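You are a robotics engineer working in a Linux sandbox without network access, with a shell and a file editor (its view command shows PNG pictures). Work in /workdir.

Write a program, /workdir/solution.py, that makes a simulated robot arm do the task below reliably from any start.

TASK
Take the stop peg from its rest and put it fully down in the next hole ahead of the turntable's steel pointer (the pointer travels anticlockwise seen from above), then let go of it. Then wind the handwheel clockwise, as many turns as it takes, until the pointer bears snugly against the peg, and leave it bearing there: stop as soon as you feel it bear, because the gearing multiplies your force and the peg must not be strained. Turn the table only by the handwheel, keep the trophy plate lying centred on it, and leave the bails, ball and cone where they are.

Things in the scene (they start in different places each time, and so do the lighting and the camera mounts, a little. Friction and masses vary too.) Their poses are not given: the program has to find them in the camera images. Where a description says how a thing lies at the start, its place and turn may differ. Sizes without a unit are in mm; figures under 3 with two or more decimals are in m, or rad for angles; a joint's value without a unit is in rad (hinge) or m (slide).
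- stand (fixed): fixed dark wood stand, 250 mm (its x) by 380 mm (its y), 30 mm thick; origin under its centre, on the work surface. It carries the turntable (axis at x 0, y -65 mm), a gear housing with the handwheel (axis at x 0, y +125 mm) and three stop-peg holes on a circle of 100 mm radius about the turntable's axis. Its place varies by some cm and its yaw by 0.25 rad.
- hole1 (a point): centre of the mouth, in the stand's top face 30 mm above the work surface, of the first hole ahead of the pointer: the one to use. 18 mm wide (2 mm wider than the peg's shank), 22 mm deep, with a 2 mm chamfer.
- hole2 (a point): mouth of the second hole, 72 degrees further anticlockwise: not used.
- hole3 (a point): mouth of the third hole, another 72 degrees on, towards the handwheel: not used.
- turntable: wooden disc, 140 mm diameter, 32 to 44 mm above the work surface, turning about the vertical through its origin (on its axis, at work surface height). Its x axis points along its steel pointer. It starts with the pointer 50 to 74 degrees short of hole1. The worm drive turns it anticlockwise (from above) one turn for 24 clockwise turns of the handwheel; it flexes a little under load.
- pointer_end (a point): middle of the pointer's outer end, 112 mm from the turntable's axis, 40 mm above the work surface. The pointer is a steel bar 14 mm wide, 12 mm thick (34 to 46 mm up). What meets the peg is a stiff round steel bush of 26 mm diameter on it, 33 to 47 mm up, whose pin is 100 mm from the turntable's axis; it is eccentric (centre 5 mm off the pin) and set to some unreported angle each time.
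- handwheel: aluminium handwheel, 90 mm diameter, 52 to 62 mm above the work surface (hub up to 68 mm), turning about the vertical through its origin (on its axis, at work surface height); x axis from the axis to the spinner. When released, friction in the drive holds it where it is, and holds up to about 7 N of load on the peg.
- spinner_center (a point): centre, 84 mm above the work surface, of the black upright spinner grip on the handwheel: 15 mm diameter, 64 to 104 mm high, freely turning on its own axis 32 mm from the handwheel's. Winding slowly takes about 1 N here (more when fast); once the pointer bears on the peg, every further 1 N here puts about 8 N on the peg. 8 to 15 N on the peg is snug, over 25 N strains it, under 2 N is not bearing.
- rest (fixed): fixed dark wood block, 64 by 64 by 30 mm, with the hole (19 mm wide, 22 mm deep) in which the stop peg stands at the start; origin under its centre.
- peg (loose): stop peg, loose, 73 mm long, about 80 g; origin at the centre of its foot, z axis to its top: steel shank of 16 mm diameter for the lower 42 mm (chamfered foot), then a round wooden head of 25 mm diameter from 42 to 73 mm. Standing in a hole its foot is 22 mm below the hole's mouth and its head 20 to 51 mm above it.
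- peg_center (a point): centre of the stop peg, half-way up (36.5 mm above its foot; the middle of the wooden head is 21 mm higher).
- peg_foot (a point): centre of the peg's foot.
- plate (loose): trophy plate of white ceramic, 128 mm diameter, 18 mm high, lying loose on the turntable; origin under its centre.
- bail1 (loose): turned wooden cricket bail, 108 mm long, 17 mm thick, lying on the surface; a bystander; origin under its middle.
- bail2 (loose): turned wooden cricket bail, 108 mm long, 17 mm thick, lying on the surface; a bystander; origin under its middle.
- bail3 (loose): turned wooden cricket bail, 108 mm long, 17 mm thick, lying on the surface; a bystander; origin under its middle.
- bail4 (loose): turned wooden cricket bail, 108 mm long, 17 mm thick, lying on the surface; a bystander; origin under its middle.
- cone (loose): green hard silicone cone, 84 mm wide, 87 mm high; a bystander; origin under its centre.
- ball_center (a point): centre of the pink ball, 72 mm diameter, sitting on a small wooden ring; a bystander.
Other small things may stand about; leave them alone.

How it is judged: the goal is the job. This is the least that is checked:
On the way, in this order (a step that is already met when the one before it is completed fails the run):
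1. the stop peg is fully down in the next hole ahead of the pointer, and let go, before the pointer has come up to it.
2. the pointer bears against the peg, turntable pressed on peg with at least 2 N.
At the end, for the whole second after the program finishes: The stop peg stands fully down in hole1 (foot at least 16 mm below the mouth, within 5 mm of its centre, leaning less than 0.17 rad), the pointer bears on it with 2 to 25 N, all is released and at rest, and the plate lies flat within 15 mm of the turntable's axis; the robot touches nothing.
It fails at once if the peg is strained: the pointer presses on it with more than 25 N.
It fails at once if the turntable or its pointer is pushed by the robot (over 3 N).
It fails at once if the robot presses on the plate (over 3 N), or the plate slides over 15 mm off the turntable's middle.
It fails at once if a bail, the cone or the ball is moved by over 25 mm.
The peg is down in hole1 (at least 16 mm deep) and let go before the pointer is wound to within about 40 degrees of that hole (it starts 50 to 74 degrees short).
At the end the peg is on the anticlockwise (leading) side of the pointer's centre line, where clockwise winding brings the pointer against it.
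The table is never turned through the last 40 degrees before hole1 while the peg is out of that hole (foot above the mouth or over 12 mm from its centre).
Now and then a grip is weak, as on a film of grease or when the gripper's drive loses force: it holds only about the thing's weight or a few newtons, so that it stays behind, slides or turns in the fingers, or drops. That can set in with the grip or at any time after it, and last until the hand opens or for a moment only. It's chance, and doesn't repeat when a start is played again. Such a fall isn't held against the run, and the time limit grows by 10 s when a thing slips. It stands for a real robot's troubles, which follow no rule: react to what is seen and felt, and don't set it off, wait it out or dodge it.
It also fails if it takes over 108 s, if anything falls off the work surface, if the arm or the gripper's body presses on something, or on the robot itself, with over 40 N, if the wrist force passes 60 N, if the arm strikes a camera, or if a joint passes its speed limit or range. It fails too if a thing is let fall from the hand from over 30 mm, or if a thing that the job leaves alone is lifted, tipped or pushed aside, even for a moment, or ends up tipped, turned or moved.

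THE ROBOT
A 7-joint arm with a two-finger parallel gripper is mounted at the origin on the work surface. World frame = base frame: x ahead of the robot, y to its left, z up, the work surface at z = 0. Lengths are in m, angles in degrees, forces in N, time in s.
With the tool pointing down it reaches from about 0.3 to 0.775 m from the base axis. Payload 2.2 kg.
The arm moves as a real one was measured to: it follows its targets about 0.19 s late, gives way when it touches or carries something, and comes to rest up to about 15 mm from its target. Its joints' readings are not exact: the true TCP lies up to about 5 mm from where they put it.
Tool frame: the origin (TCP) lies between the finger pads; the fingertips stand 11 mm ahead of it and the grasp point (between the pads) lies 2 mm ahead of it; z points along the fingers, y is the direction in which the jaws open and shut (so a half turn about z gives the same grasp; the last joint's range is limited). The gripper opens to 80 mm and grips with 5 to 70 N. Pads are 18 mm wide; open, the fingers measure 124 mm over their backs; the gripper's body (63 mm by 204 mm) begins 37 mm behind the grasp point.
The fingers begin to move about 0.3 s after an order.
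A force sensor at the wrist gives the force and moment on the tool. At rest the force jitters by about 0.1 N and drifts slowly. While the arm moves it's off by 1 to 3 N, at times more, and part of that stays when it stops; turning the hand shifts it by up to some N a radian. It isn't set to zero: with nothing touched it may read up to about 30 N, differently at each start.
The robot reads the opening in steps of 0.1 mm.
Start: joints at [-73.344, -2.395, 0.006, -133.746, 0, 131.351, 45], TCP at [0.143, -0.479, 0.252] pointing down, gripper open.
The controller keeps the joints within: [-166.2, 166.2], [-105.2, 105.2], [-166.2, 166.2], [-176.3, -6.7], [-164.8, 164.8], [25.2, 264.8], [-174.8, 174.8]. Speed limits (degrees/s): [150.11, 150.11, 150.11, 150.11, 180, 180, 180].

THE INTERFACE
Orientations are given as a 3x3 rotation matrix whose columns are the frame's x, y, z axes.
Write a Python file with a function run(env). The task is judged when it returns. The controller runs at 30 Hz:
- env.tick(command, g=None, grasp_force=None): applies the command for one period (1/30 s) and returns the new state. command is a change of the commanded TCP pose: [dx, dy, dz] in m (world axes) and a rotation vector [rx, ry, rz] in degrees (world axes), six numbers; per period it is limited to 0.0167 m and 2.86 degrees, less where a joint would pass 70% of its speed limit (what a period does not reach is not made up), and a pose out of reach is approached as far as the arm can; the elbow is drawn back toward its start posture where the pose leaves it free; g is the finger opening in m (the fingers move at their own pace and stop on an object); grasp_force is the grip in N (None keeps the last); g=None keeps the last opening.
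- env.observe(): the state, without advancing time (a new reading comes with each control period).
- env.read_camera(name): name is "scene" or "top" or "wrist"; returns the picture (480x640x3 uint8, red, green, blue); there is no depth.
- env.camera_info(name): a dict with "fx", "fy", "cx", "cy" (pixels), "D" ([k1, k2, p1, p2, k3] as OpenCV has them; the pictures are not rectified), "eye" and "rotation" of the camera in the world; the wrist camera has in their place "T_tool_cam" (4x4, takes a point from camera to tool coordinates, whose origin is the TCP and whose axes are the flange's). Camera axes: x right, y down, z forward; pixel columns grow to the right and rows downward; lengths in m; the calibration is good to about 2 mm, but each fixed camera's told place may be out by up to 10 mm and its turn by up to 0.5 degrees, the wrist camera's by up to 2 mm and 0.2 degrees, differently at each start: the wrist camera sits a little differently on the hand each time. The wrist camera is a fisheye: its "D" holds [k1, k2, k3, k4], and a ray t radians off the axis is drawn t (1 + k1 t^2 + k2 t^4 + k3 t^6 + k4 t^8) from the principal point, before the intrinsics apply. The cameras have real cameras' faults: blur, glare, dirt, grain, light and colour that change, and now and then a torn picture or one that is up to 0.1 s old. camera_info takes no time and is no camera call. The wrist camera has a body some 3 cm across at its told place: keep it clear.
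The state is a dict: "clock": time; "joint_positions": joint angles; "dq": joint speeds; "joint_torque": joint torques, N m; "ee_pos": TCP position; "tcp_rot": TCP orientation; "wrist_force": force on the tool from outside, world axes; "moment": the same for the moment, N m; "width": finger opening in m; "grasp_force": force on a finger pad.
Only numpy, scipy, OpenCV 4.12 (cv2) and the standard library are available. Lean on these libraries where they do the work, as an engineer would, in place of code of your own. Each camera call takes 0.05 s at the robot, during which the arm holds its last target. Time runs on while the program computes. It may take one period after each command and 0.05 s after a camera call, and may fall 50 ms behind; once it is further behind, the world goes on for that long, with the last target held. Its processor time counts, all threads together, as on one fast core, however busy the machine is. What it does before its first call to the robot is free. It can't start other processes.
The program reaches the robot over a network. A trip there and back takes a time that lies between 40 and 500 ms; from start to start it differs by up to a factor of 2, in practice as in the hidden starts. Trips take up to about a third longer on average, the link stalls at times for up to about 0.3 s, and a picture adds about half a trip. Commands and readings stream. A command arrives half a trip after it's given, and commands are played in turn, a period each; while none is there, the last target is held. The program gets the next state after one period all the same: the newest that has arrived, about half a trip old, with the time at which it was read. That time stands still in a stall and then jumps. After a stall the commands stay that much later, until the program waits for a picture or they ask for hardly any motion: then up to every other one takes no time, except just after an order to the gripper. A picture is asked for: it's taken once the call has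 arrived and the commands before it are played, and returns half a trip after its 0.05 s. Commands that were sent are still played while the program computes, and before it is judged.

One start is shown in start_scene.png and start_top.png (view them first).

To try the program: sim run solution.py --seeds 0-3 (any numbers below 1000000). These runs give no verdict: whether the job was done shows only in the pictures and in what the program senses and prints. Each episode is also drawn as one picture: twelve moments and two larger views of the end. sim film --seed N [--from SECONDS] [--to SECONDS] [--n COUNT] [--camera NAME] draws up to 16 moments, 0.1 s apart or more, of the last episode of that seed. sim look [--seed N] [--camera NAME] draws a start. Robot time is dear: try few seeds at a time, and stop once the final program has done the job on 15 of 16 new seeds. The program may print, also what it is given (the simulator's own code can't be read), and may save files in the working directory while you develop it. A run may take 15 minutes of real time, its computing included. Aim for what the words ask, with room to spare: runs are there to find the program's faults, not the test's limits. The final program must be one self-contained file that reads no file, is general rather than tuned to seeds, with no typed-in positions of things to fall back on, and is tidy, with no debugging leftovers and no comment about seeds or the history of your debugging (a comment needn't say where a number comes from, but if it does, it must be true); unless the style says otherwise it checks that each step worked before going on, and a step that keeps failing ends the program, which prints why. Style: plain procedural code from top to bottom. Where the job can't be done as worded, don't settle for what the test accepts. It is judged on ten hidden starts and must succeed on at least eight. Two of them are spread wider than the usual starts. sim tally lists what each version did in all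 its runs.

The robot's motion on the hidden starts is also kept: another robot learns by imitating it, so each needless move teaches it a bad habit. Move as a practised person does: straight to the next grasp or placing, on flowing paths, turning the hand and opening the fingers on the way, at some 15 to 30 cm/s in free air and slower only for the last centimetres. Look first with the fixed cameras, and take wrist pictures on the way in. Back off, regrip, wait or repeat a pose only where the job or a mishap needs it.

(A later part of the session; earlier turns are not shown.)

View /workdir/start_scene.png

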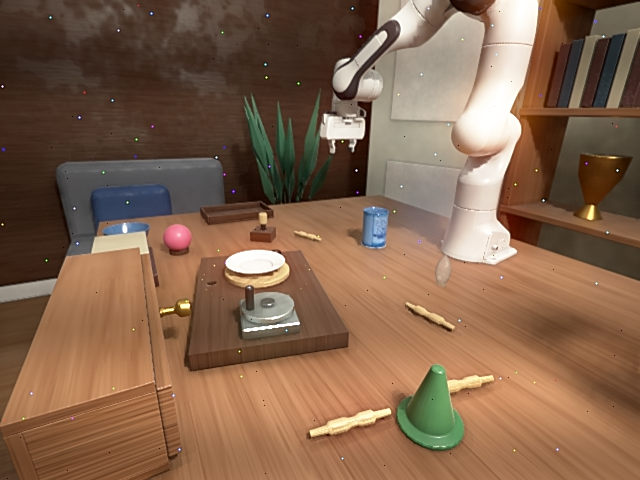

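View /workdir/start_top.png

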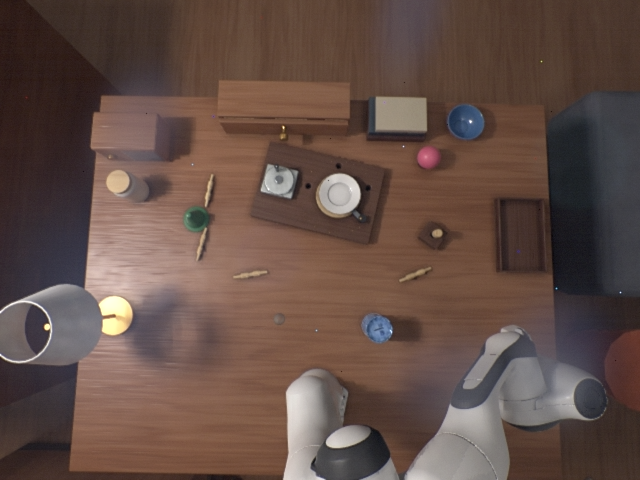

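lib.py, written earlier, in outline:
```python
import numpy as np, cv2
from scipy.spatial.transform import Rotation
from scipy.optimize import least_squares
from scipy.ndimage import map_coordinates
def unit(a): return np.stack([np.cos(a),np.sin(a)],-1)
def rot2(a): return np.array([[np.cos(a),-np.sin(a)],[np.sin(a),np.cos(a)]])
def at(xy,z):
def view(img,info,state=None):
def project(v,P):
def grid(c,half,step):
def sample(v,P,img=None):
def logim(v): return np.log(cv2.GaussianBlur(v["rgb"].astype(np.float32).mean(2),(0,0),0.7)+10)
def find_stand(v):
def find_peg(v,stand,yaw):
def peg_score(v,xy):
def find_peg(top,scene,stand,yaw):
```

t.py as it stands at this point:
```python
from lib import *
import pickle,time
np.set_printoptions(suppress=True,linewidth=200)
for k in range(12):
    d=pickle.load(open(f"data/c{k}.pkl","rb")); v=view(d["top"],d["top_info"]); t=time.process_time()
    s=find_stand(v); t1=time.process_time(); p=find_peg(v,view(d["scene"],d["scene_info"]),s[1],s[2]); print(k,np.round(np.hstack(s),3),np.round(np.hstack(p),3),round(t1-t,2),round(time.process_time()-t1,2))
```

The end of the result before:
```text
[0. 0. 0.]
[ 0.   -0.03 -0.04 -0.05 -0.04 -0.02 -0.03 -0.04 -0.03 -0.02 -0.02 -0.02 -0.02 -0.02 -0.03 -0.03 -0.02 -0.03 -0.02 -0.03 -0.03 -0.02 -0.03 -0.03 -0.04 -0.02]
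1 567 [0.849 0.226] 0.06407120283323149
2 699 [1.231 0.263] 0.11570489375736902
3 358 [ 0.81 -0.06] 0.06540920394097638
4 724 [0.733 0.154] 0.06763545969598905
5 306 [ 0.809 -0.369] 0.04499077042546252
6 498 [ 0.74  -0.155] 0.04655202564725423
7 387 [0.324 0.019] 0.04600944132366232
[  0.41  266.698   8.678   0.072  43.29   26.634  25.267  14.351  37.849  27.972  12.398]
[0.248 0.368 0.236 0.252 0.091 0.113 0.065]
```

```bash
cd /workdir; cat >> a.py <<'E'
print("forward")
W=np.array([1e3]*3+[200]*3)
va=gf(np.gradient(xa,axis=0),1,axis=0)*30; va=(J@np.radians(dq)[...,None])[...,0]
def res(x,show=False):
    e=err(x[0]); Jf=J.copy(); Jf[:,:3]+=np.cross(J[:,3:].transpose(0,2,1),[0,0,x[3]]).transpose(0,2,1)
    K=Jf.transpose(0,2,1)@np.diag([x[1]]*3+[x[2]]*3)@Jf+np.diag(x[4:11])
    r=(e-(J@np.linalg.solve(K,gf(tau,1,axis=0)[...,None]-G[...,None]))[...,0]-x[11]*va)*W; out=[]
    for s in (0,1):
        m=idx[seg[idx]==s]; X=np.c_[np.ones(len(m)),xa[m,:3]]; out.append(r[m]-X@np.linalg.lstsq(X,r[m],rcond=None)[0])
    out=np.vstack(out)
    if show: print(out.std(0),(e*W)[idx].std(0), r[idx].mean(0))
    return np.r_[out.ravel(),(x[4:11]-Kq)/5]
G=tau*0
for j in range(7):
  for s in (0,1):
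    m=idx[(abs(dq[idx,j])>.4)&(seg[idx]==s)]; cols=[1,3,5] if j in(1,3,5) else [2,4] if j in (2,4) else []
    X=np.c_[np.ones(n),q[:,cols]]; c=np.linalg.lstsq(np.c_[X,np.sign(dq[:,j])][m],tau[m,j],rcond=None)[0]; G[seg==s,j]=(X@c[:-1])[seg==s]
r=least_squares(res,np.r_[.2,750,15,.1,Kq,.15],x_scale=np.r_[.1,100,5,.05,Kq,.1],loss="soft_l1"); print(r.x); res(r.x,1)
E
python3 a.py | tail -3
```

```text
forward
[  0.339 457.475  11.901   0.111  25.405  18.35   56.324  16.438  37.642  26.23   11.513   0.113]
[0.78  0.721 0.793 0.305 0.222 0.311] [6.575 5.133 5.363 2.506 2.528 1.911] [ 0.48   0.052  3.639  0.373 -1.363  0.304]
```

```bash
cd /workdir; cat > a.py <<'E'
import pickle
from lib import *
rows=[]
for k in (0,1):
    d=pickle.load(open(f"data/e{k}.pkl","rb")); P=d["pics"]; r=[]
    for i,(x,y) in ((3,(270,200)),(5,(300,215)),(7,(280,205))):
        y-=10*k; r.append(cv2.resize(P[i]["im"][y:y+150,x:x+160,::-1],None,fx=4,fy=4,interpolation=cv2.INTER_CUBIC))
    rows.append(np.hstack(r))
cv2.imwrite("pics/z.png",(255*(np.vstack(rows)/255.)**.75).astype(np.uint8))
E
python3 a.py
```

View /workdir/pics/z.png

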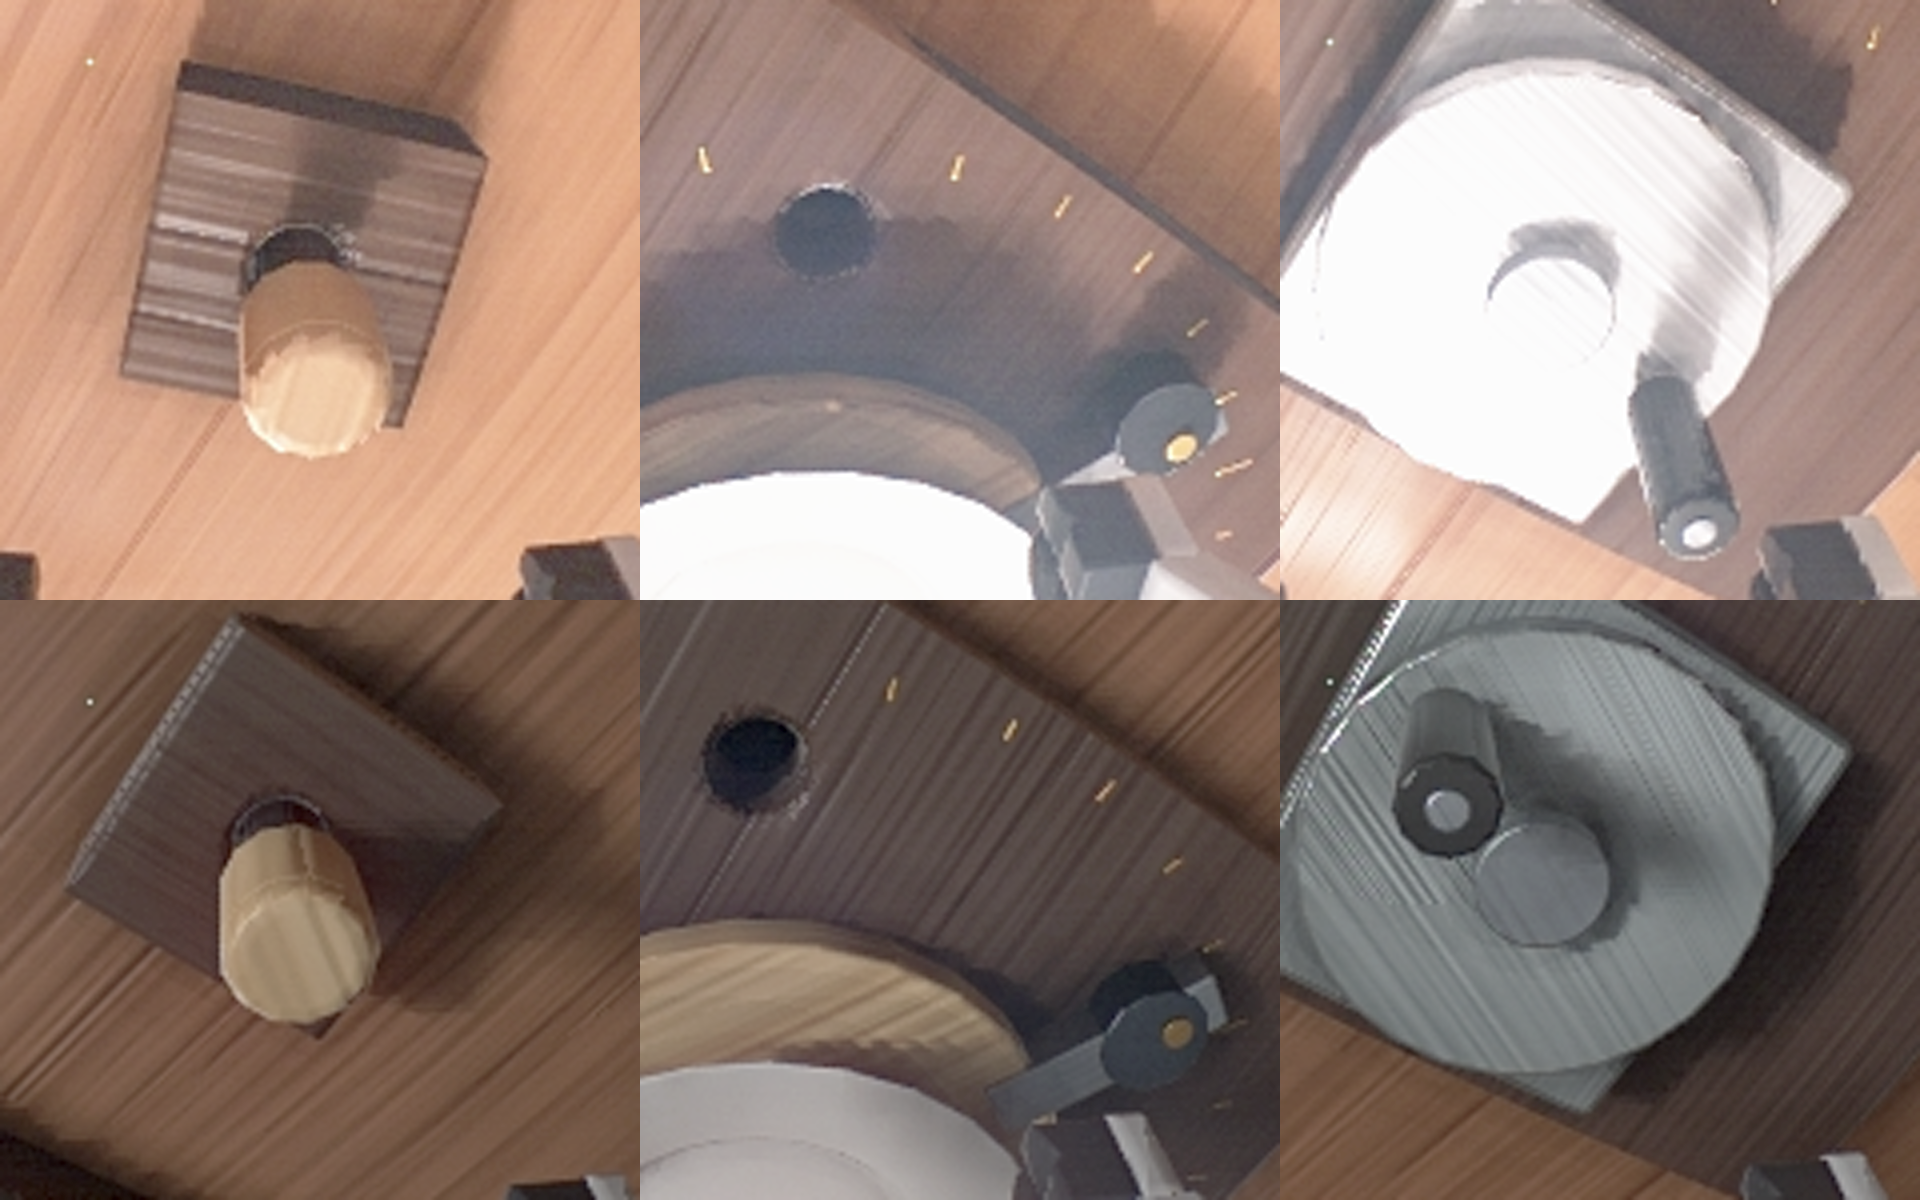

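```bash
cd /workdir; cat > vis.py <<'E'
from types import SimpleNamespace

import cv2
import numpy as np
from scipy.optimize import least_squares
from scipy.spatial.transform import Rotation

# The things, in metres. Places on the stand are in the stand's frame.
STAND_HALF = np.array([0.125, 0.190])
TABLE_AXIS = np.array([0.0, -0.065])
WHEEL_AXIS = np.array([0.0, 0.125])
HOLE_ANGLES = np.radians([-60.0, 12.0, 84.0])
HOLE_CIRCLE = 0.100
MOUTH_Z, HOLE_DEPTH = 0.030, 0.022
HEAD_R, HEAD_Z = 0.0125, (0.050, 0.081)      # the peg's head, with the peg down in a hole
SHANK_R, BUSH_R = 0.008, 0.013
SPINNER_R, SPINNER_Z = 0.0075, (0.064, 0.104)
CRANK, GEAR = 0.032, 24


# ---------------------------------------------------------------- geometry

def unit(angle):
    return np.stack([np.cos(angle), np.sin(angle)], -1)


def bearing(xy):
    return np.arctan2(xy[..., 1], xy[..., 0])


def wrap(angle):
    return (angle + np.pi) % (2 * np.pi) - np.pi


def turned(xy, angle):
    return np.asarray(xy) @ np.array([unit(angle), unit(angle + np.pi / 2)])


def at(xy, z):
    """Points in the plane, put at height z."""
    xy = np.asarray(xy)
    return np.concatenate([xy, np.broadcast_to(z, xy.shape[:-1])[..., None]], -1)


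def grid(centre, half, step):
    nx, ny = np.round(np.broadcast_to(half, 2) / step).astype(int)
    return np.moveaxis(np.mgrid[-nx:nx + 1, -ny:ny + 1], 0, -1) * step + centre


def on_stand(stand, xy):
    return stand[:2] + turned(xy, stand[2])


def holes_of(stand):
    return on_stand(stand, TABLE_AXIS + HOLE_CIRCLE * unit(HOLE_ANGLES))


# ---------------------------------------------------------------- pictures

def make_view(picture, info, state):
    """A picture as log colours (so that contrast doesn't depend on the light) with its camera."""
    colour = np.log(cv2.GaussianBlur(picture.astype(np.float32), (0, 0), 0.8) + 10)
    view = SimpleNamespace(**info, colour=colour, grey=colour.mean(2), fisheye="T_tool_cam" in info,
                           tcp=state["ee_pos"], tool=state["tcp_rot"])
    if view.fisheye:
        view.eye = view.tcp + view.tool @ view.T_tool_cam[:3, 3]
        view.rotation = view.tool @ view.T_tool_cam[:3, :3]
    return view


def project(view, points):
    x, y, z = np.moveaxis((points - view.eye) @ view.rotation, -1, 0)
    if view.fisheye:
        r = np.hypot(x, y) + 1e-12
        t = np.arctan2(r, z)
        scale = t * np.polyval(np.r_[view.D[::-1], 1], t * t) / r
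        u, v = x * scale, y * scale
    else:
        k1, k2, p1, p2, k3 = view.D
        x, y = x / z, y / z
        r2 = x * x + y * y
        scale = np.polyval([k3, k2, k1, 1], r2)
        u = x * scale + 2 * p1 * x * y + p2 * (r2 + 2 * x * x)
        v = y * scale + 2 * p2 * x * y + p1 * (r2 + 2 * y * y)
    return np.stack([view.fx * u + view.cx, view.fy * v + view.cy], -1).astype(np.float32)


def sample(view, image, points):
    """The image's values at a two-dimensional array of world points."""
    return cv2.remap(image, project(view, points), None, cv2.INTER_LINEAR, borderMode=cv2.BORDER_REPLICATE)


# An outline is an array with a row for each of its points: the place (3), the outward normal (3),
# and whether the inside is brighter (1), darker (-1) or merely different (0).

def circle(xy, radius, z, polarity, angles=np.radians(np.arange(0, 360, 15))):
    return np.c_[at(xy + radius * unit(angles), z), at(unit(angles), 0), np.full(len(angles), polarity)]


def cylinder(view, xy, radius, heights, polarity):
    """Silhouette of an upright cylinder: near half of the lower rim, far half of the upper, two sides."""
    near = bearing(view.eye[:2] - xy)
    half = np.radians(np.arange(-75, 76, 15))
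    sides = [circle(xy, radius, z, polarity, near + np.radians([-88, 88])) for z in np.linspace(*heights, 7)]
    return np.vstack([circle(xy, radius, heights[0], polarity, near + half),
                      circle(xy, radius, heights[1], polarity, near + np.pi + half), *sides])


def outline_fit(view, outline, shifts, gap):
    """How well the picture shows the outline (1 at best), for each of the shifts."""
    points = outline[:, :3] + shifts[:, None]
    across = gap * outline[:, 3:6]
    step = sample(view, view.colour, points - across) - sample(view, view.colour, points + across)
    polarity = outline[:, 6]
    contrast = np.where(polarity == 0, np.linalg.norm(step, axis=-1), polarity * step.mean(-1))
    return (contrast / (np.abs(contrast) + 0.25)).mean(1)


def locate(view, outline_at, guess, reach, pixel=0.0008):
    """Where within reach of the guess outline_at(xy) fits best, coarse to fine, and how well."""
    for half, step, gap in ((reach, 1.5 * pixel, 2 * pixel), (2 * pixel, pixel / 4, 1.3 * pixel)):
        shifts = grid((0, 0), half, step).reshape(-1, 2)
        fit = outline_fit(view, outline_at(guess), at(shifts, 0), gap)
        guess = guess + shifts[fit.argmax()]
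    return guess, fit.max()


def hole_outline(xy):
    return circle(xy, 0.0095, MOUTH_Z - 0.0015, -1)


def head_outline(view, xy):
    return cylinder(view, xy, HEAD_R, HEAD_Z, 1)


def spinner_outline(view, xy):
    cap = circle(xy, 0.003, SPINNER_Z[1], 1, np.radians(np.arange(0, 360, 30)))
    return np.vstack([cylinder(view, xy, SPINNER_R, (SPINNER_Z[0] + 0.003, SPINNER_Z[1]), -1), cap])


def stand_outline(stand):
    rows = [hole_outline(xy)[::2] for xy in holes_of(stand)]
    for normal in unit(np.radians([0, 90, 180, 270])):
        edge = (normal + np.linspace(-0.95, 0.95, 20)[:, None] * normal[::-1]) * STAND_HALF
        rows.append(np.c_[at(on_stand(stand, edge), MOUTH_Z), np.tile(np.r_[turned(normal, stand[2]), 0, -1], (20, 1))])
    return np.vstack(rows)


# ---------------------------------------------------------------- finding the things

def find_stand(top):
    """The stand's x, y and yaw: a dark board with a bright plate and gear housing on it."""
    places, patch = grid((0.55, 0), (0.40, 0.60), 0.005), grid((0, 0), (0.17, 0.22), 0.005)
    plan = sample(top, top.grey, at(places, 0.04))
    matches = []
    for yaw in np.arange(-0.72, 0.73, 0.04):
        local = turned(patch, -yaw)
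        template = np.zeros(patch.shape[:2], np.float32)
        template[(np.abs(local) < STAND_HALF).all(-1)] = -0.6
        template[(np.abs(local - WHEEL_AXIS) < 0.048).all(-1)] = 0.3
        template[np.linalg.norm(local - TABLE_AXIS, axis=-1) < 0.067] = 0.6
        _, match, _, (col, row) = cv2.minMaxLoc(cv2.matchTemplate(plan, template, cv2.TM_CCOEFF_NORMED))
        matches.append((match, *(places[row, col] - patch[0, 0]), yaw))
    match, x, y, rough_yaw = max(matches)
    fits = []
    for yaw in rough_yaw + np.arange(-0.07, 0.071, 0.007):
        xy, fit = locate(top, lambda p: stand_outline(np.r_[p, yaw]), np.array([x, y]), 0.014, 0.0025)
        fits.append((fit, *xy, yaw))
    return np.array(max(fits)[1:]), match


def peg_likeness(view, places):
    """For each place: is there a light head over a dark block on the lighter work surface?"""
    near = bearing(view.eye[:2] - places)[:, None]

    def ring(radius, degrees, z):
        points = at(places[:, None] + radius * unit(near + np.radians(degrees)), z)
        return sample(view, view.colour, points)[..., :2].mean(-1)

    head = ring(0.005, [0, 90, 180, 270], 0.070).mean(1)
    block = ring(0.024, np.arange(-100, 101, 25), MOUTH_Z)
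    surface = ring(0.056, np.arange(-135, 136, 22.5), 0)
    return np.minimum(head - np.percentile(block, 85, axis=1),
                      1.5 * (np.percentile(surface, 30, axis=1) - block.mean(1)))


def find_peg(top, scene, stand):
    """Places where the peg may stand in its rest, the likeliest first."""
    places = grid((0.5, 0), (0.30, 0.62), 0.004)
    plan = sample(top, top.grey, at(places, 0.072))
    blobs = cv2.GaussianBlur(plan, (0, 0), 1.5) - cv2.GaussianBlur(plan, (0, 0), 5)
    blobs[(np.abs(turned(places - stand[:2], -stand[2])) < STAND_HALF + 0.02).all(-1)] = -1
    blobs[blobs < cv2.dilate(blobs, np.ones((7, 7)))] = -1
    order = np.argsort(-blobs, axis=None)[:30]
    spots, score = places.reshape(-1, 2)[order], blobs.ravel()[order]
    for view, reach, step, weight in ((top, 0.004, 0.002, 1.0), (scene, 0.028, 0.004, 0.4)):
        around = spots[:, None] + grid((0, 0), reach, step).reshape(-1, 2)
        score += weight * peg_likeness(view, around.reshape(-1, 2)).reshape(len(spots), -1).max(1)
    return spots[np.argsort(-score)], np.sort(score)[::-1]


def find_spinner(view, axis, reach, pixel):
    """The spinner's place, searched for all round the handwheel's axis, and how well it fits."""
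    gap = 2 * pixel
    shifts = at(grid((0, 0), reach, gap).reshape(-1, 2), 0)
    rough = []
    for xy in axis + CRANK * unit(np.radians(np.arange(0, 360, 10))):
        fit = outline_fit(view, spinner_outline(view, xy), shifts, gap)
        rough.append((fit.max(), *(xy + shifts[fit.argmax(), :2])))
    return locate(view, lambda xy: spinner_outline(view, xy), np.array(max(rough)[1:]), gap, pixel)


def bush_outline(xy):
    return circle(xy, BUSH_R, 0.047, 0)


def find_bush(view, stand):
    """The centre of the pointer's bush: a round of steel set off-centre on a brass pin."""
    axis = on_stand(stand, TABLE_AXIS)
    angles = stand[2] + HOLE_ANGLES[0] - np.radians(np.arange(42, 82, 0.25))
    pins = (axis + np.arange(0.096, 0.1041, 0.0005)[:, None, None] * unit(angles)).reshape(-1, 2)
    yellow = view.colour[..., :2].mean(-1) * 1.5 - view.colour[..., 2] * 1.2
    around = unit(np.radians(np.arange(0, 360, 45)))
    inner, outer = (sample(view, yellow, at(pins[:, None] + r * around, 0.048)) for r in (0.0015, 0.0055))
    stands_out = np.percentile(inner, 25, axis=1) - np.percentile(outer, 75, axis=1)
    pin = pins[stands_out.argmax()]
    shifts = (np.array([0.0045, 0.005, 0.0055])[:, None, None] * unit(np.radians(np.arange(0, 360, 5)))).reshape(-1, 2)
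    fit = outline_fit(view, bush_outline(pin), at(shifts, 0), 0.0012)
    return pin + shifts[fit.argmax()], pin, stands_out.max(), fit.max()
E
cat > dbg.py <<'E'
import cv2,numpy as np
def crop(im,v,outl,project,half=45,s=4,c=None):
    uv=[project(v,o[:,:3]) for o in outl]; c=np.round(uv[0].mean(0) if c is None else c).astype(int)
    b=cv2.copyMakeBorder(im[:,:,::-1],300,300,300,300,0); c=np.clip(c,-100,700)
    z=cv2.resize(np.ascontiguousarray(b[c[1]+300-half:c[1]+300+half,c[0]+300-half:c[0]+300+half]),None,fx=s,fy=s,interpolation=cv2.INTER_CUBIC)
    z=(255*(z/max(z.max(),1))**.75).astype(np.uint8)
    for u in uv:
        for p in u: cv2.circle(z,tuple(np.round((p-c+half+.5)*s-.5).astype(int).tolist()),1,(0,255,0),-1)
    return z
E
cat > a.py <<'E'
import pickle,time
from vis import *
from dbg import crop
np.set_printoptions(suppress=True,precision=4,linewidth=200)
T=[]
for k in range(12):
    d=pickle.load(open(f"data/c{k}.pkl","rb")); t=time.process_time(); top=make_view(d["top"],d["top_info"],d["s"]); sc=make_view(d["scene"],d["scene_info"],d["s"])
    st,m=find_stand(top); pg,s=find_peg(top,sc,st); ax=on_stand(st,WHEEL_AXIS); sp,f=find_spinner(top,ax,.002,.0018)
    print(k,st,round(m,2),pg[0],s[:2],f,np.linalg.norm(sp-ax),time.process_time()-t)
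    T.append(crop(d["top"],top,[stand_outline(st),spinner_outline(top,sp)[::3]],project,75,3))
cv2.imwrite("pics/t.png",np.vstack([np.hstack(T[i:i+4]) for i in (0,4,8)]))
rows=[]
for k in (0,1):
    d=pickle.load(open(f"data/e{k}.pkl","rb")); P=d["pics"]; V=[make_view(p["im"],p["info"],p["s"]) for p in P]; st,_=find_stand(V[0])
    for i in (2,3): peg,f=locate(V[i],lambda p:head_outline(V[i],p),d["peg"],.025); print("peg",peg,peg-d["peg"],f)
    H=holes_of(st)+peg-d["peg"]
    for i in (4,5):
        h,f=locate(V[i],hole_outline,H[0],.015); h2,f2=locate(V[i],hole_outline,H[1],.015); print("hole",h,h-H[0],f,h2-H[1],f2,np.linalg.norm(h-h2))
    st[:2]+=h-holes_of(st)[0]; b,pin,s1,s2=find_bush(V[5],st); print(b,pin,s1,s2,np.linalg.norm(pin-on_stand(st,TABLE_AXIS)))
    ax=on_stand(st,WHEEL_AXIS); sp,f=find_spinner(V[7],ax,.004,.0007); h3,f3=locate(V[7],hole_outline,holes_of(st)[2],.01); print(sp,f,np.linalg.norm(sp-ax),h3-holes_of(st)[2],f3)
    a2,f=locate(V[7],lambda p:np.vstack([circle(p,.045,.062,0),circle(p,.012,.068,0)]),ax,.006); print(a2-ax,f,np.linalg.norm(sp-a2))
    rows.append(np.hstack([crop(P[3]["im"],V[3],[head_outline(V[3],peg)],project),crop(P[5]["im"],V[5],[hole_outline(h)],project),crop(P[5]["im"],V[5],[bush_outline(b),circle(pin,.003,.048,0)],project),crop(P[7]["im"],V[7],[circle(a2,.045,.062,0),circle(a2,.012,.068,0),spinner_outline(V[7],sp)],project,90,2)]))
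cv2.imwrite("pics/z.png",np.vstack(rows))
E
python3 a.py
```

View /workdir/pics/t.png

View /workdir/pics/z.png

```text
0 [ 0.5656  0.1031 -0.061 ] 0.72 [ 0.548 -0.312] [1.5128 0.6147] 0.35744186376973347 0.03334070731339609 0.5568784330000001
1 [0.5606 0.0025 0.242 ] 0.61 [ 0.58  -0.304] [1.3105 0.8081] 0.2893647519028687 0.02895011002662508 0.5477949319999997
2 [ 0.5944 -0.0181  0.108 ] 0.76 [ 0.524 -0.424] [1.1193 0.6045] 0.30575319890789304 0.03198131154469242 0.5373519230000001
3 [ 0.6025  0.0625 -0.212 ] 0.78 [ 0.512 -0.46 ] [1.3262 0.7832] 0.35205787280516754 0.030310923776600215 0.5426809189999999
4 [ 0.6006  0.0275 -0.207 ] 0.8 [ 0.58  -0.416] [1.4603 0.6641] 0.35971404242273125 0.03042217844469625 0.5191907020000004
5 [ 0.6031 -0.0388 -0.09  ] 0.67 [ 0.432 -0.316] [1.579  0.5937] 0.33166330081092626 0.02946883947494371 0.5327823589999996
6 [ 0.5181  0.0287 -0.054 ] 0.79 [ 0.544 -0.276] [1.2967 0.5621] 0.330539660825363 0.03227410676302068 0.5311504450000006
7 [ 0.535  -0.1263  0.08  ] 0.81 [ 0.54 -0.44] [1.2894 0.6856] 0.326843724237532 0.03087570730487802 0.5438939019999998
8 [0.5269 0.0325 0.139 ] 0.81 [ 0.456 -0.404] [1.7278 0.7621] 0.339213417621898 0.031501798523672415 0.4858463940000002
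9 [0.5381 0.0144 0.148 ] 0.75 [ 0.42  -0.304] [1.4734 0.4682] 0.267714996180818 0.03093553126886581 0.4983446579999997
10 [ 0.5563 -0.1325 -0.019 ] 0.86 [ 0.488 -0.428] [1.6274 0.5931] 0.3557829064737588 0.03009247719464252 0.32171493600000023
11 [ 0.54    0.0319 -0.226 ] 0.67 [ 0.588 -0.34 ] [0.803  0.5151] 0.17307766861102855 0.03166532014681045 0.32525804700000016
peg [ 0.5414 -0.3188] [-0.0066 -0.0068] 0.29558888679039047
peg [ 0.5368 -0.316 ] [-0.0112 -0.004 ] 0.28497579991893074
hole [ 0.5947 -0.0534] [-0.0004  0.0018] 0.3948421766025321 [ 0.0006 -0.0002] 0.657397885598133 0.11625871745164938
hole [ 0.5947 -0.0552] [-0.0004  0.    ] 0.42679091131592317 [ 0.0016 -0.0004] 0.6773359100793149 0.1181418130217998
[ 0.5078 -0.0551] [ 0.5026 -0.0532] 0.5770931 0.5165504979909209 0.09950000000000002
[0.5314 0.2294] 0.3385425578949939 0.03079434521407866 [-0.0014 -0.002 ] 0.5905902506851893
[ 0.0022 -0.0024] 0.3966691674415159 0.033448990849913665
peg [ 0.588  -0.3214] [ 0.008  -0.0174] 0.606115740782948
peg [ 0.5836 -0.3198] [ 0.0036 -0.0158] 0.5886990105581749
hole [ 0.6547 -0.1475] [0.0056 0.001 ] 0.6685491864702673 [ 0.0098 -0.0022] 0.7083870029216287 0.11524178353769138
hole [ 0.6539 -0.1481] [0.0048 0.0004] 0.6219262270802984 [ 0.0092 -0.0016] 0.6689442944611127 0.11645667710761644
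[ 0.554  -0.1644] [ 0.5519 -0.1689] 0.74140275 0.6132069263372811 0.0985
[0.5757 0.1003] 0.4744456087052969 0.03749246193605332 [ 0.0024 -0.0028] 0.5824805630044181
[0.0058 0.0012] 0.6019088678935355 0.03218649164095233
```

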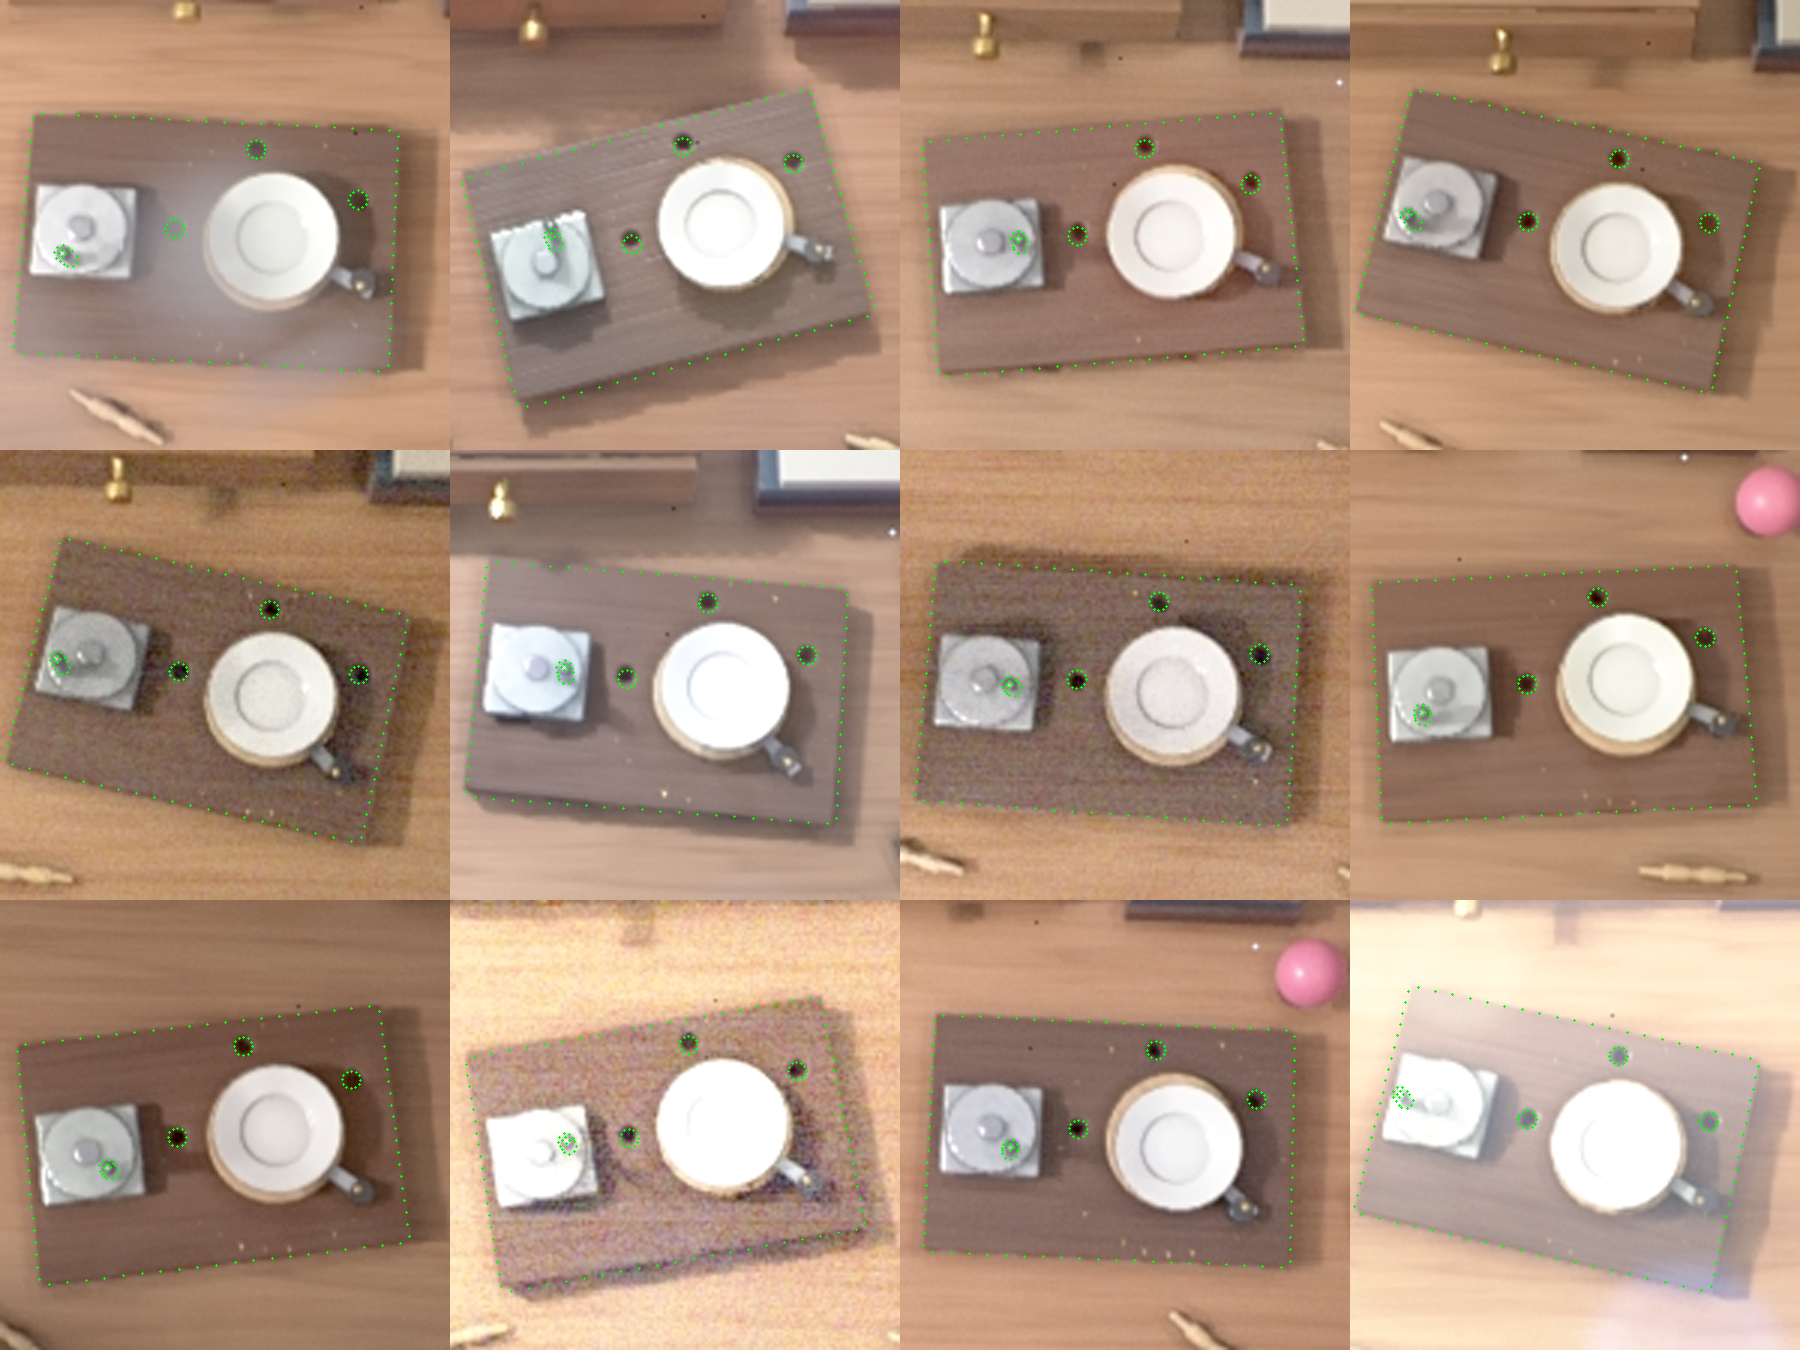

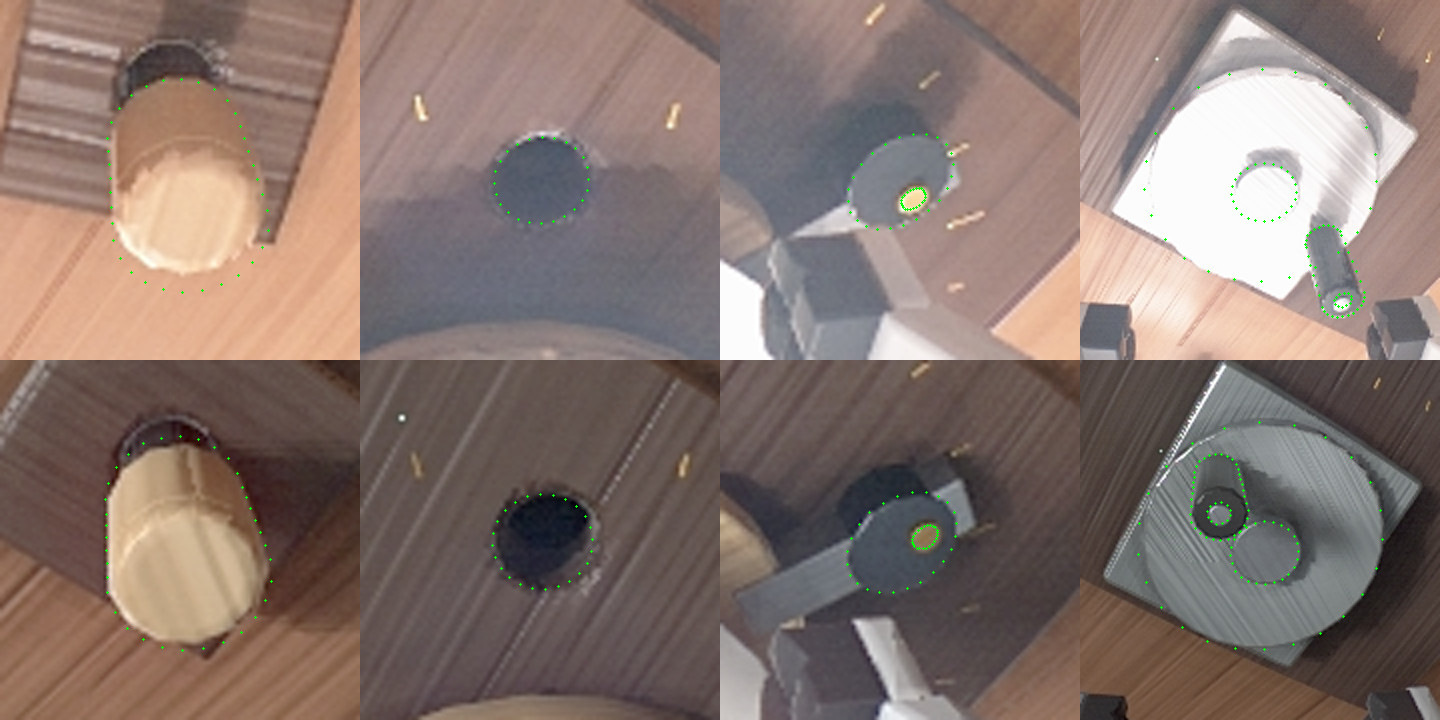

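```bash
cd /workdir; sed -i 's/return cylinder(view, xy, HEAD_R, HEAD_Z, 1)/return cylinder(view, xy, HEAD_R, (HEAD_Z[0], HEAD_Z[1] - 0.003), 1)/' vis.py
cat > mot.py <<'E'


# ---------------------------------------------------------------- moving the arm

DT = 1 / 30
LAG_TICKS = 11        # from giving a command to reading its effect
LINKS = [(0, 0.333, 0), (0, 0, -90), (0, 0.316, 90), (0.0825, 0, 90), (-0.0825, 0.384, -90), (0, 0, 90), (0.088, 0, 90)]
# The arm's stiffness and dry friction, fitted to its free motion.
FLANGE_STIFFNESS = np.diag([457, 457, 457, 12, 12, 12])
JOINT_STIFFNESS = np.diag([25, 18, 56, 16, 38, 26, 11.5])
JOINT_FRICTION = np.array([0.85, 1.23, 0.81, 0.73, 0.81, 0.74, 0.32])
SAG = np.array([0, 0, 0.003])


def jacobian(joints, beyond_flange):
    rotation, origin, axes, origins = np.eye(3), np.zeros(3), [], []
    twists = Rotation.from_euler("XZ", np.c_[np.array(LINKS)[:, 2], joints], degrees=True).as_matrix()
    for (a, d, _), twist in zip(LINKS, twists):
        origin = origin + a * rotation[:, 0]
        rotation = rotation @ twist
        origin = origin + d * rotation[:, 2]
        axes.append(rotation[:, 2])
        origins.append(origin)
    point = origin + (0.107 + beyond_flange) * rotation[:, 2]
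    return np.vstack([np.cross(axes, point - np.array(origins)).T, np.transpose(axes)])


def pointing_down(yaw):
    return Rotation.from_euler("xz", [np.pi, yaw])


def start_arm(env):
    state = env.observe()
    pos, rot = state["ee_pos"].copy(), Rotation.from_matrix(state["tcp_rot"])
    return SimpleNamespace(env=env, state=state, pos=pos, rot=rot, sent_pos=pos, sent_rot=rot, past=[pos] * 20,
                           trim=np.zeros(3), sliding=np.zeros(7), opening=None, grip=None)


def step(arm, pos, rot, servo=(1, 1, 1)):
    """One period towards a pose. The command leads the pose by what the joints' friction would hold back,
    and the error that is left is integrated away along the world axes that servo selects."""
    past = np.array(arm.past)
    speed = np.ptp(past, axis=0) / (len(past) * DT)
    gain = 1.3 * np.asarray(servo) / (1 + (speed / 0.02) ** 2 + (np.linalg.norm(speed) / 0.08) ** 2)
    trim_step = gain * DT * np.clip(past[-LAG_TICKS] - arm.state["ee_pos"], -0.006, 0.006)
    arm.trim = np.clip(arm.trim + trim_step, -0.015, 0.015)

    joints = arm.state["joint_positions"]
    at_tcp, at_flange = jacobian(joints, 0.101), jacobian(joints, 0)
    travel = np.linalg.pinv(at_tcp) @ np.r_[pos - arm.pos + trim_step, (rot * arm.rot.inv()).as_rotvec()]
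    arm.sliding += (np.sign(travel) - arm.sliding) * np.minimum(np.abs(travel) / 0.003, 0.25)
    stiffness = at_flange.T @ FLANGE_STIFFNESS @ at_flange + JOINT_STIFFNESS
    lead = at_tcp @ np.linalg.solve(stiffness, 0.9 * JOINT_FRICTION * arm.sliding)

    move_by = pos + SAG + arm.trim + lead[:3] - arm.sent_pos
    turn_by = (Rotation.from_rotvec(lead[3:]) * rot * arm.sent_rot.inv()).as_rotvec(degrees=True)
    move_by /= max(1, np.linalg.norm(move_by) / 0.016)
    turn_by /= max(1, np.linalg.norm(turn_by) / 2.7)
    arm.state = arm.env.tick(np.r_[move_by, turn_by], arm.opening, arm.grip)
    arm.sent_pos = arm.sent_pos + move_by
    arm.sent_rot = Rotation.from_rotvec(turn_by, degrees=True) * arm.sent_rot
    arm.pos, arm.rot, arm.past = pos, rot, arm.past[1:] + [pos]


def ease(t):
    t = np.clip(t, 0, 1)
    return t ** 3 * (10 - 15 * t + 6 * t * t)


def move(arm, *waypoints, rot=None, speed=0.25, servo=(1, 1, 1), until=None):
    """Flow through the waypoints, each leg setting in before the last has ended, and turn the hand
    during the longest. Returns True if until(state) cut it short."""
    start, start_rot = arm.pos, arm.rot
    turn = np.zeros(3) if rot is None else (rot * start_rot.inv()).as_rotvec()
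    legs = np.diff([start, *waypoints], axis=0)
    lengths = np.linalg.norm(legs, axis=1)
    times = 0.45 + lengths / speed
    main = lengths.argmax()
    times[main] = max(times[main], np.linalg.norm(turn) / 0.7)
    begins = np.r_[0, np.cumsum(times[:-1] - 0.55 * np.minimum(times[:-1], times[1:]))]
    for t in np.arange(DT, (begins + times).max() + DT, DT):
        done = ease((t - begins) / times)
        step(arm, start + done @ legs, Rotation.from_rotvec(done[main] * turn) * start_rot, servo)
        if until and until(arm.state):
            return True
    return False


def hold(arm, seconds, servo=(0, 0, 0), until=None):
    """Stay, for that long or until(state). Returns the mean wrist force of the last few readings."""
    forces = [arm.state["wrist_force"]]
    for _ in range(round(seconds / DT)):
        if until and until(arm.state):
            break
        step(arm, arm.pos, arm.rot, servo)
        forces.append(arm.state["wrist_force"])
    return np.mean(forces[-6:], axis=0)


def tcp_speed(state):
    return np.linalg.norm(jacobian(state["joint_positions"], 0.101)[:3] @ np.radians(state["dq"]))


def look(arm, camera="wrist"):
    if camera == "wrist":
        hold(arm, 0.6, until=lambda state: tcp_speed(state) < 0.03)
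    picture = arm.env.read_camera(camera)
    arm.state = arm.env.observe()
    return make_view(picture, arm.env.camera_info(camera), arm.state)


def arrive(arm, tolerance, seconds):
    hold(arm, seconds, (1, 1, 1), lambda state: np.linalg.norm((state["ee_pos"] - arm.pos) * (1, 1, 0.4)) < tolerance)


def close_hand(arm, force):
    """Close the fingers and return the opening at which they stop."""
    arm.opening, arm.grip = 0.0, force
    hold(arm, 2.0, until=lambda state: state["grasp_force"] > 0.5 * force or state["width"] < 0.004)
    hold(arm, 0.1)
    return arm.state["width"]


def open_hand(arm, opening):
    clear = min(arm.state["width"] + 0.008, opening - 0.002)
    arm.opening = opening
    hold(arm, 2.0, until=lambda state: state["width"] > clear)
E
cat > task.py <<'E'


def run(env):
    arm = start_arm(env)
    top, scene = look(arm, "top"), look(arm, "scene")
    stand, _ = find_stand(top)
    rough = find_peg(top, scene, stand)[0][0]
    hand = pointing_down(stand[2] + HOLE_ANGLES[0])
    arm.opening = 0.055
    move(arm, at(rough, 0.133), rot=hand)
    view = look(arm)
    peg, fit = locate(view, lambda xy: head_outline(view, xy), rough, 0.025)
    print("peg", peg, fit, arm.state["clock"])
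    move(arm, at(peg, 0.105), at(peg, 0.068), speed=0.1)
    arrive(arm, 0.002, 1.0)
    print("w", close_hand(arm, 30), arm.state["ee_pos"] - arm.pos, arm.state["clock"])
    look(arm)
    spinner, _ = find_spinner(top, on_stand(stand, WHEEL_AXIS), 0.002, 0.0018)
    spinner -= stand[:2]
    grasp = arm.state["ee_pos"].copy()
    off = (peg - grasp[:2]) @ hand.as_matrix()[:2, 0] * hand.as_matrix()[:2, 0]
    stand[:2] += peg - rough
    hole = holes_of(stand)[0]
    move(arm, at(arm.pos[:2], 0.133), at(hole - off, 0.133))
    view = look(arm)
    found, fit = locate(view, hole_outline, hole, 0.015)
    stand[:2] += found - hole
    hole = found
    bush, *rest = find_bush(view, stand)
    print("hole", hole, fit, off, bush, rest, arm.state["clock"])
    zero = hold(arm, 0.1)
    move(arm, at(hole - off, grasp[2] + 0.027), speed=0.08)
    arrive(arm, 0.001, 1.5)
    print("above", arm.state["ee_pos"] - arm.pos, arm.state["clock"])
    move(arm, at(hole - off, grasp[2] - 0.008), speed=0.04, servo=(0, 0, 0), until=lambda s: s["wrist_force"][2] - zero[2] > 5)
    print("down", hold(arm, 0.4) - zero, arm.state["ee_pos"] - at(hole - off, grasp[2]), arm.state["clock"])
    look(arm)
    if arm.state["ee_pos"][2] > grasp[2] + 0.005:
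        return
    open_hand(arm, 0.045)
    spinner += stand[:2]
    move(arm, at(arm.pos[:2], 0.15), at(spinner, 0.15))
    view = look(arm)
    axis, _ = locate(view, lambda p: np.vstack([circle(p, .045, .062, 0), circle(p, .012, .068, 0)]), on_stand(stand, WHEEL_AXIS), 0.008)
    spinner, fit = find_spinner(view, axis, 0.002, 0.0007)
    table = on_stand(stand, TABLE_AXIS)
    rb = np.linalg.norm(bush - table)
    togo = GEAR * (wrap(bearing(hole - table) - bearing(bush - table)) - np.arccos((rb ** 2 + 0.01 - 0.021 ** 2) / (0.2 * rb)))
    print("spinner", spinner, fit, np.linalg.norm(spinner - axis), togo, arm.state["clock"])
    move(arm, at(spinner, 0.125), at(spinner, 0.090), speed=0.1)
    arrive(arm, 0.002, 1.0)
    zero = hold(arm, 0.2)
    print("w", close_hand(arm, 20), arm.state["ee_pos"] - arm.pos, arm.state["clock"])
    a0 = bearing(spinner - axis)
    centre = arm.state["ee_pos"][:2] - CRANK * unit(a0)
    prior = centre.copy()
    sent, done, rate, track, push = 0, 0, 0, [], []
    base = None
    while sent < togo + 2:
        want = np.clip((togo - 1.0 - sent) * 2.5, 0.2, 2.5)
        rate = min(want, rate + 4 * DT)
        sent += rate * DT
        step(arm, at(centre + CRANK * unit(a0 - sent), 0.090), hand, (0, 0, 0))
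        p = arm.state["ee_pos"][:2]
        track.append(p)
        if len(track) % 10 == 0 and done < togo - 1.2:
            T = np.array(track)
            centre = least_squares(lambda c: np.r_[np.linalg.norm(T - c, axis=1) - CRANK, c - prior], centre).x
        done += wrap(a0 - bearing(p - centre) - done)
        push.append(-(arm.state["wrist_force"] - zero)[:2] @ unit(a0 - done - np.pi / 2))
        if done > togo - 0.9 and len(push) > 40 and np.mean(push[-5:]) > np.median(push[-90:]) + 1.1:
            break
    print("stop", sent, done, togo, np.median(push[-90:]), np.mean(push[-5:]), centre - prior, arm.state["clock"])
    env.meta.update(centre=centre, a0=a0, togo=togo, zero=zero, t0=arm.state["clock"] - len(push) * DT, stand=stand, peg=peg, hole=hole, grasp=grasp)
    hold(arm, 1.5)
    look(arm)
    open_hand(arm, 0.045)
    hold(arm, 0.5)
    look(arm)
    move(arm, at(arm.pos[:2], 0.15))
    look(arm)
E
cat > wrap.py <<'E'

_run=run
def run(env):
    import pickle,os,sys,traceback
    np.set_printoptions(suppress=True,precision=4,linewidth=200)
    log=[];pics=[];meta={}
    s=env.observe(); cmd=[s["ee_pos"].copy()]
    def tick(c,g=None,f=None):
        s=env.tick(c,g,f); cmd[0]=cmd[0]+c[:3]; l=sys._getframe(1).f_locals
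        log.append(dict(s,cmd=cmd[0],des=np.array(l.get("pos",cmd[0])),g=g)); return s
    def cam(n):
        b=env.observe(); im=env.read_camera(n); f=sys._getframe(2)
        pics.append(dict(im=im,info=env.camera_info(n),s=env.observe(),before=b,k=len(log),name=n,who=f.f_code.co_name)); return im
    try: _run(SimpleNamespace(tick=tick,read_camera=cam,observe=env.observe,camera_info=env.camera_info,meta=meta))
    except Exception: traceback.print_exc(file=sys.stdout)
    finally:
        k=len(os.listdir("/workdir/runs")); print("saved",k)
        pickle.dump(dict(log=log,pics=pics,meta=meta),open(f"/workdir/runs/{k}.pkl","wb"))
E
mkdir -p runs; cat vis.py mot.py task.py wrap.py > dev.py; sim run dev.py --seeds 0-1
```

```text
seed 0: ran (40.7 s, 0.14 s of it while the program computed)
  peaks (forces smoothed over 0.04 s; joint_speed as a share of its limit): {'wrist_N': 9.26, 'joint_speed': 0.21}
  printed:
    peg [ 0.5366 -0.3176] 0.3932533877604849 3.2917
    w 0.0243 [ 0.0012 -0.0004  0.    ] 5.7833
    hole [ 0.5943 -0.0562] 0.6027312481388045 [-0.0004  0.0009] [ 0.508  -0.0558] [array([ 0.5028, -0.054 ]), np.float32(0.5305098), np.float64(0.6106292314045444)] 8.3583
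    above [ 0.0007 -0.0004  0.001 ] 10.7417
    down [-0.6652  1.0299  3.9125] [ 0.0012  0.0008 -0.0002] 12.4833
    spinner [0.5311 0.2303] 0.37599405383987855 0.03233254407430352 16.52907300348882 15.8
    w 0.014364 [ 0.0015 -0.0007 -0.0006] 18.35
    stop 17.36070071543911 17.076803515195056 16.52907300348882 2.129326517616737 3.2582046158643907 [0.0006 0.0017] 34.975
    saved 1
seed 1: ran (39.99 s, 0.1 s of it while the program computed)
  peaks (forces smoothed over 0.04 s; joint_speed as a share of its limit): {'wrist_N': 9.41, 'joint_speed': 0.23}
  printed:
    peg [ 0.5826 -0.3206] 0.6909787594205774 3.5583
    w 0.024191999999999998 [ 0.0013 -0.0008 -0.0012] 5.9333
    hole [ 0.6533 -0.1489] 0.6718686778238535 [-0.0011  0.0011] [ 0.553 -0.165] [array([ 0.5513, -0.1697]), np.float32(0.68825996), np.float64(0.6036868001800039)] 8.4167
    above [ 0.0007 -0.0004  0.0001] 10.6917
    down [-0.5582  0.124   3.7191] [ 0.0002 -0.0011 -0.    ] 12.4417
    spinner [0.576  0.1004] 0.5560253528325275 0.032232858314246424 21.515163754907178 15.9667
    w 0.014471999999999999 [ 0.002  -0.0011 -0.0011] 18.4917
    stop 21.72124021242327 21.461069810914697 21.515163754907178 1.5657734657336388 2.680457050663123 [-0.0005 -0.0015] 33.9917
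    saved 0
seed 0 drawn, picture: /workdir/pics/film_17_0.png
seed 1 drawn, picture: /workdir/pics/film_17_1.png
2 run
```

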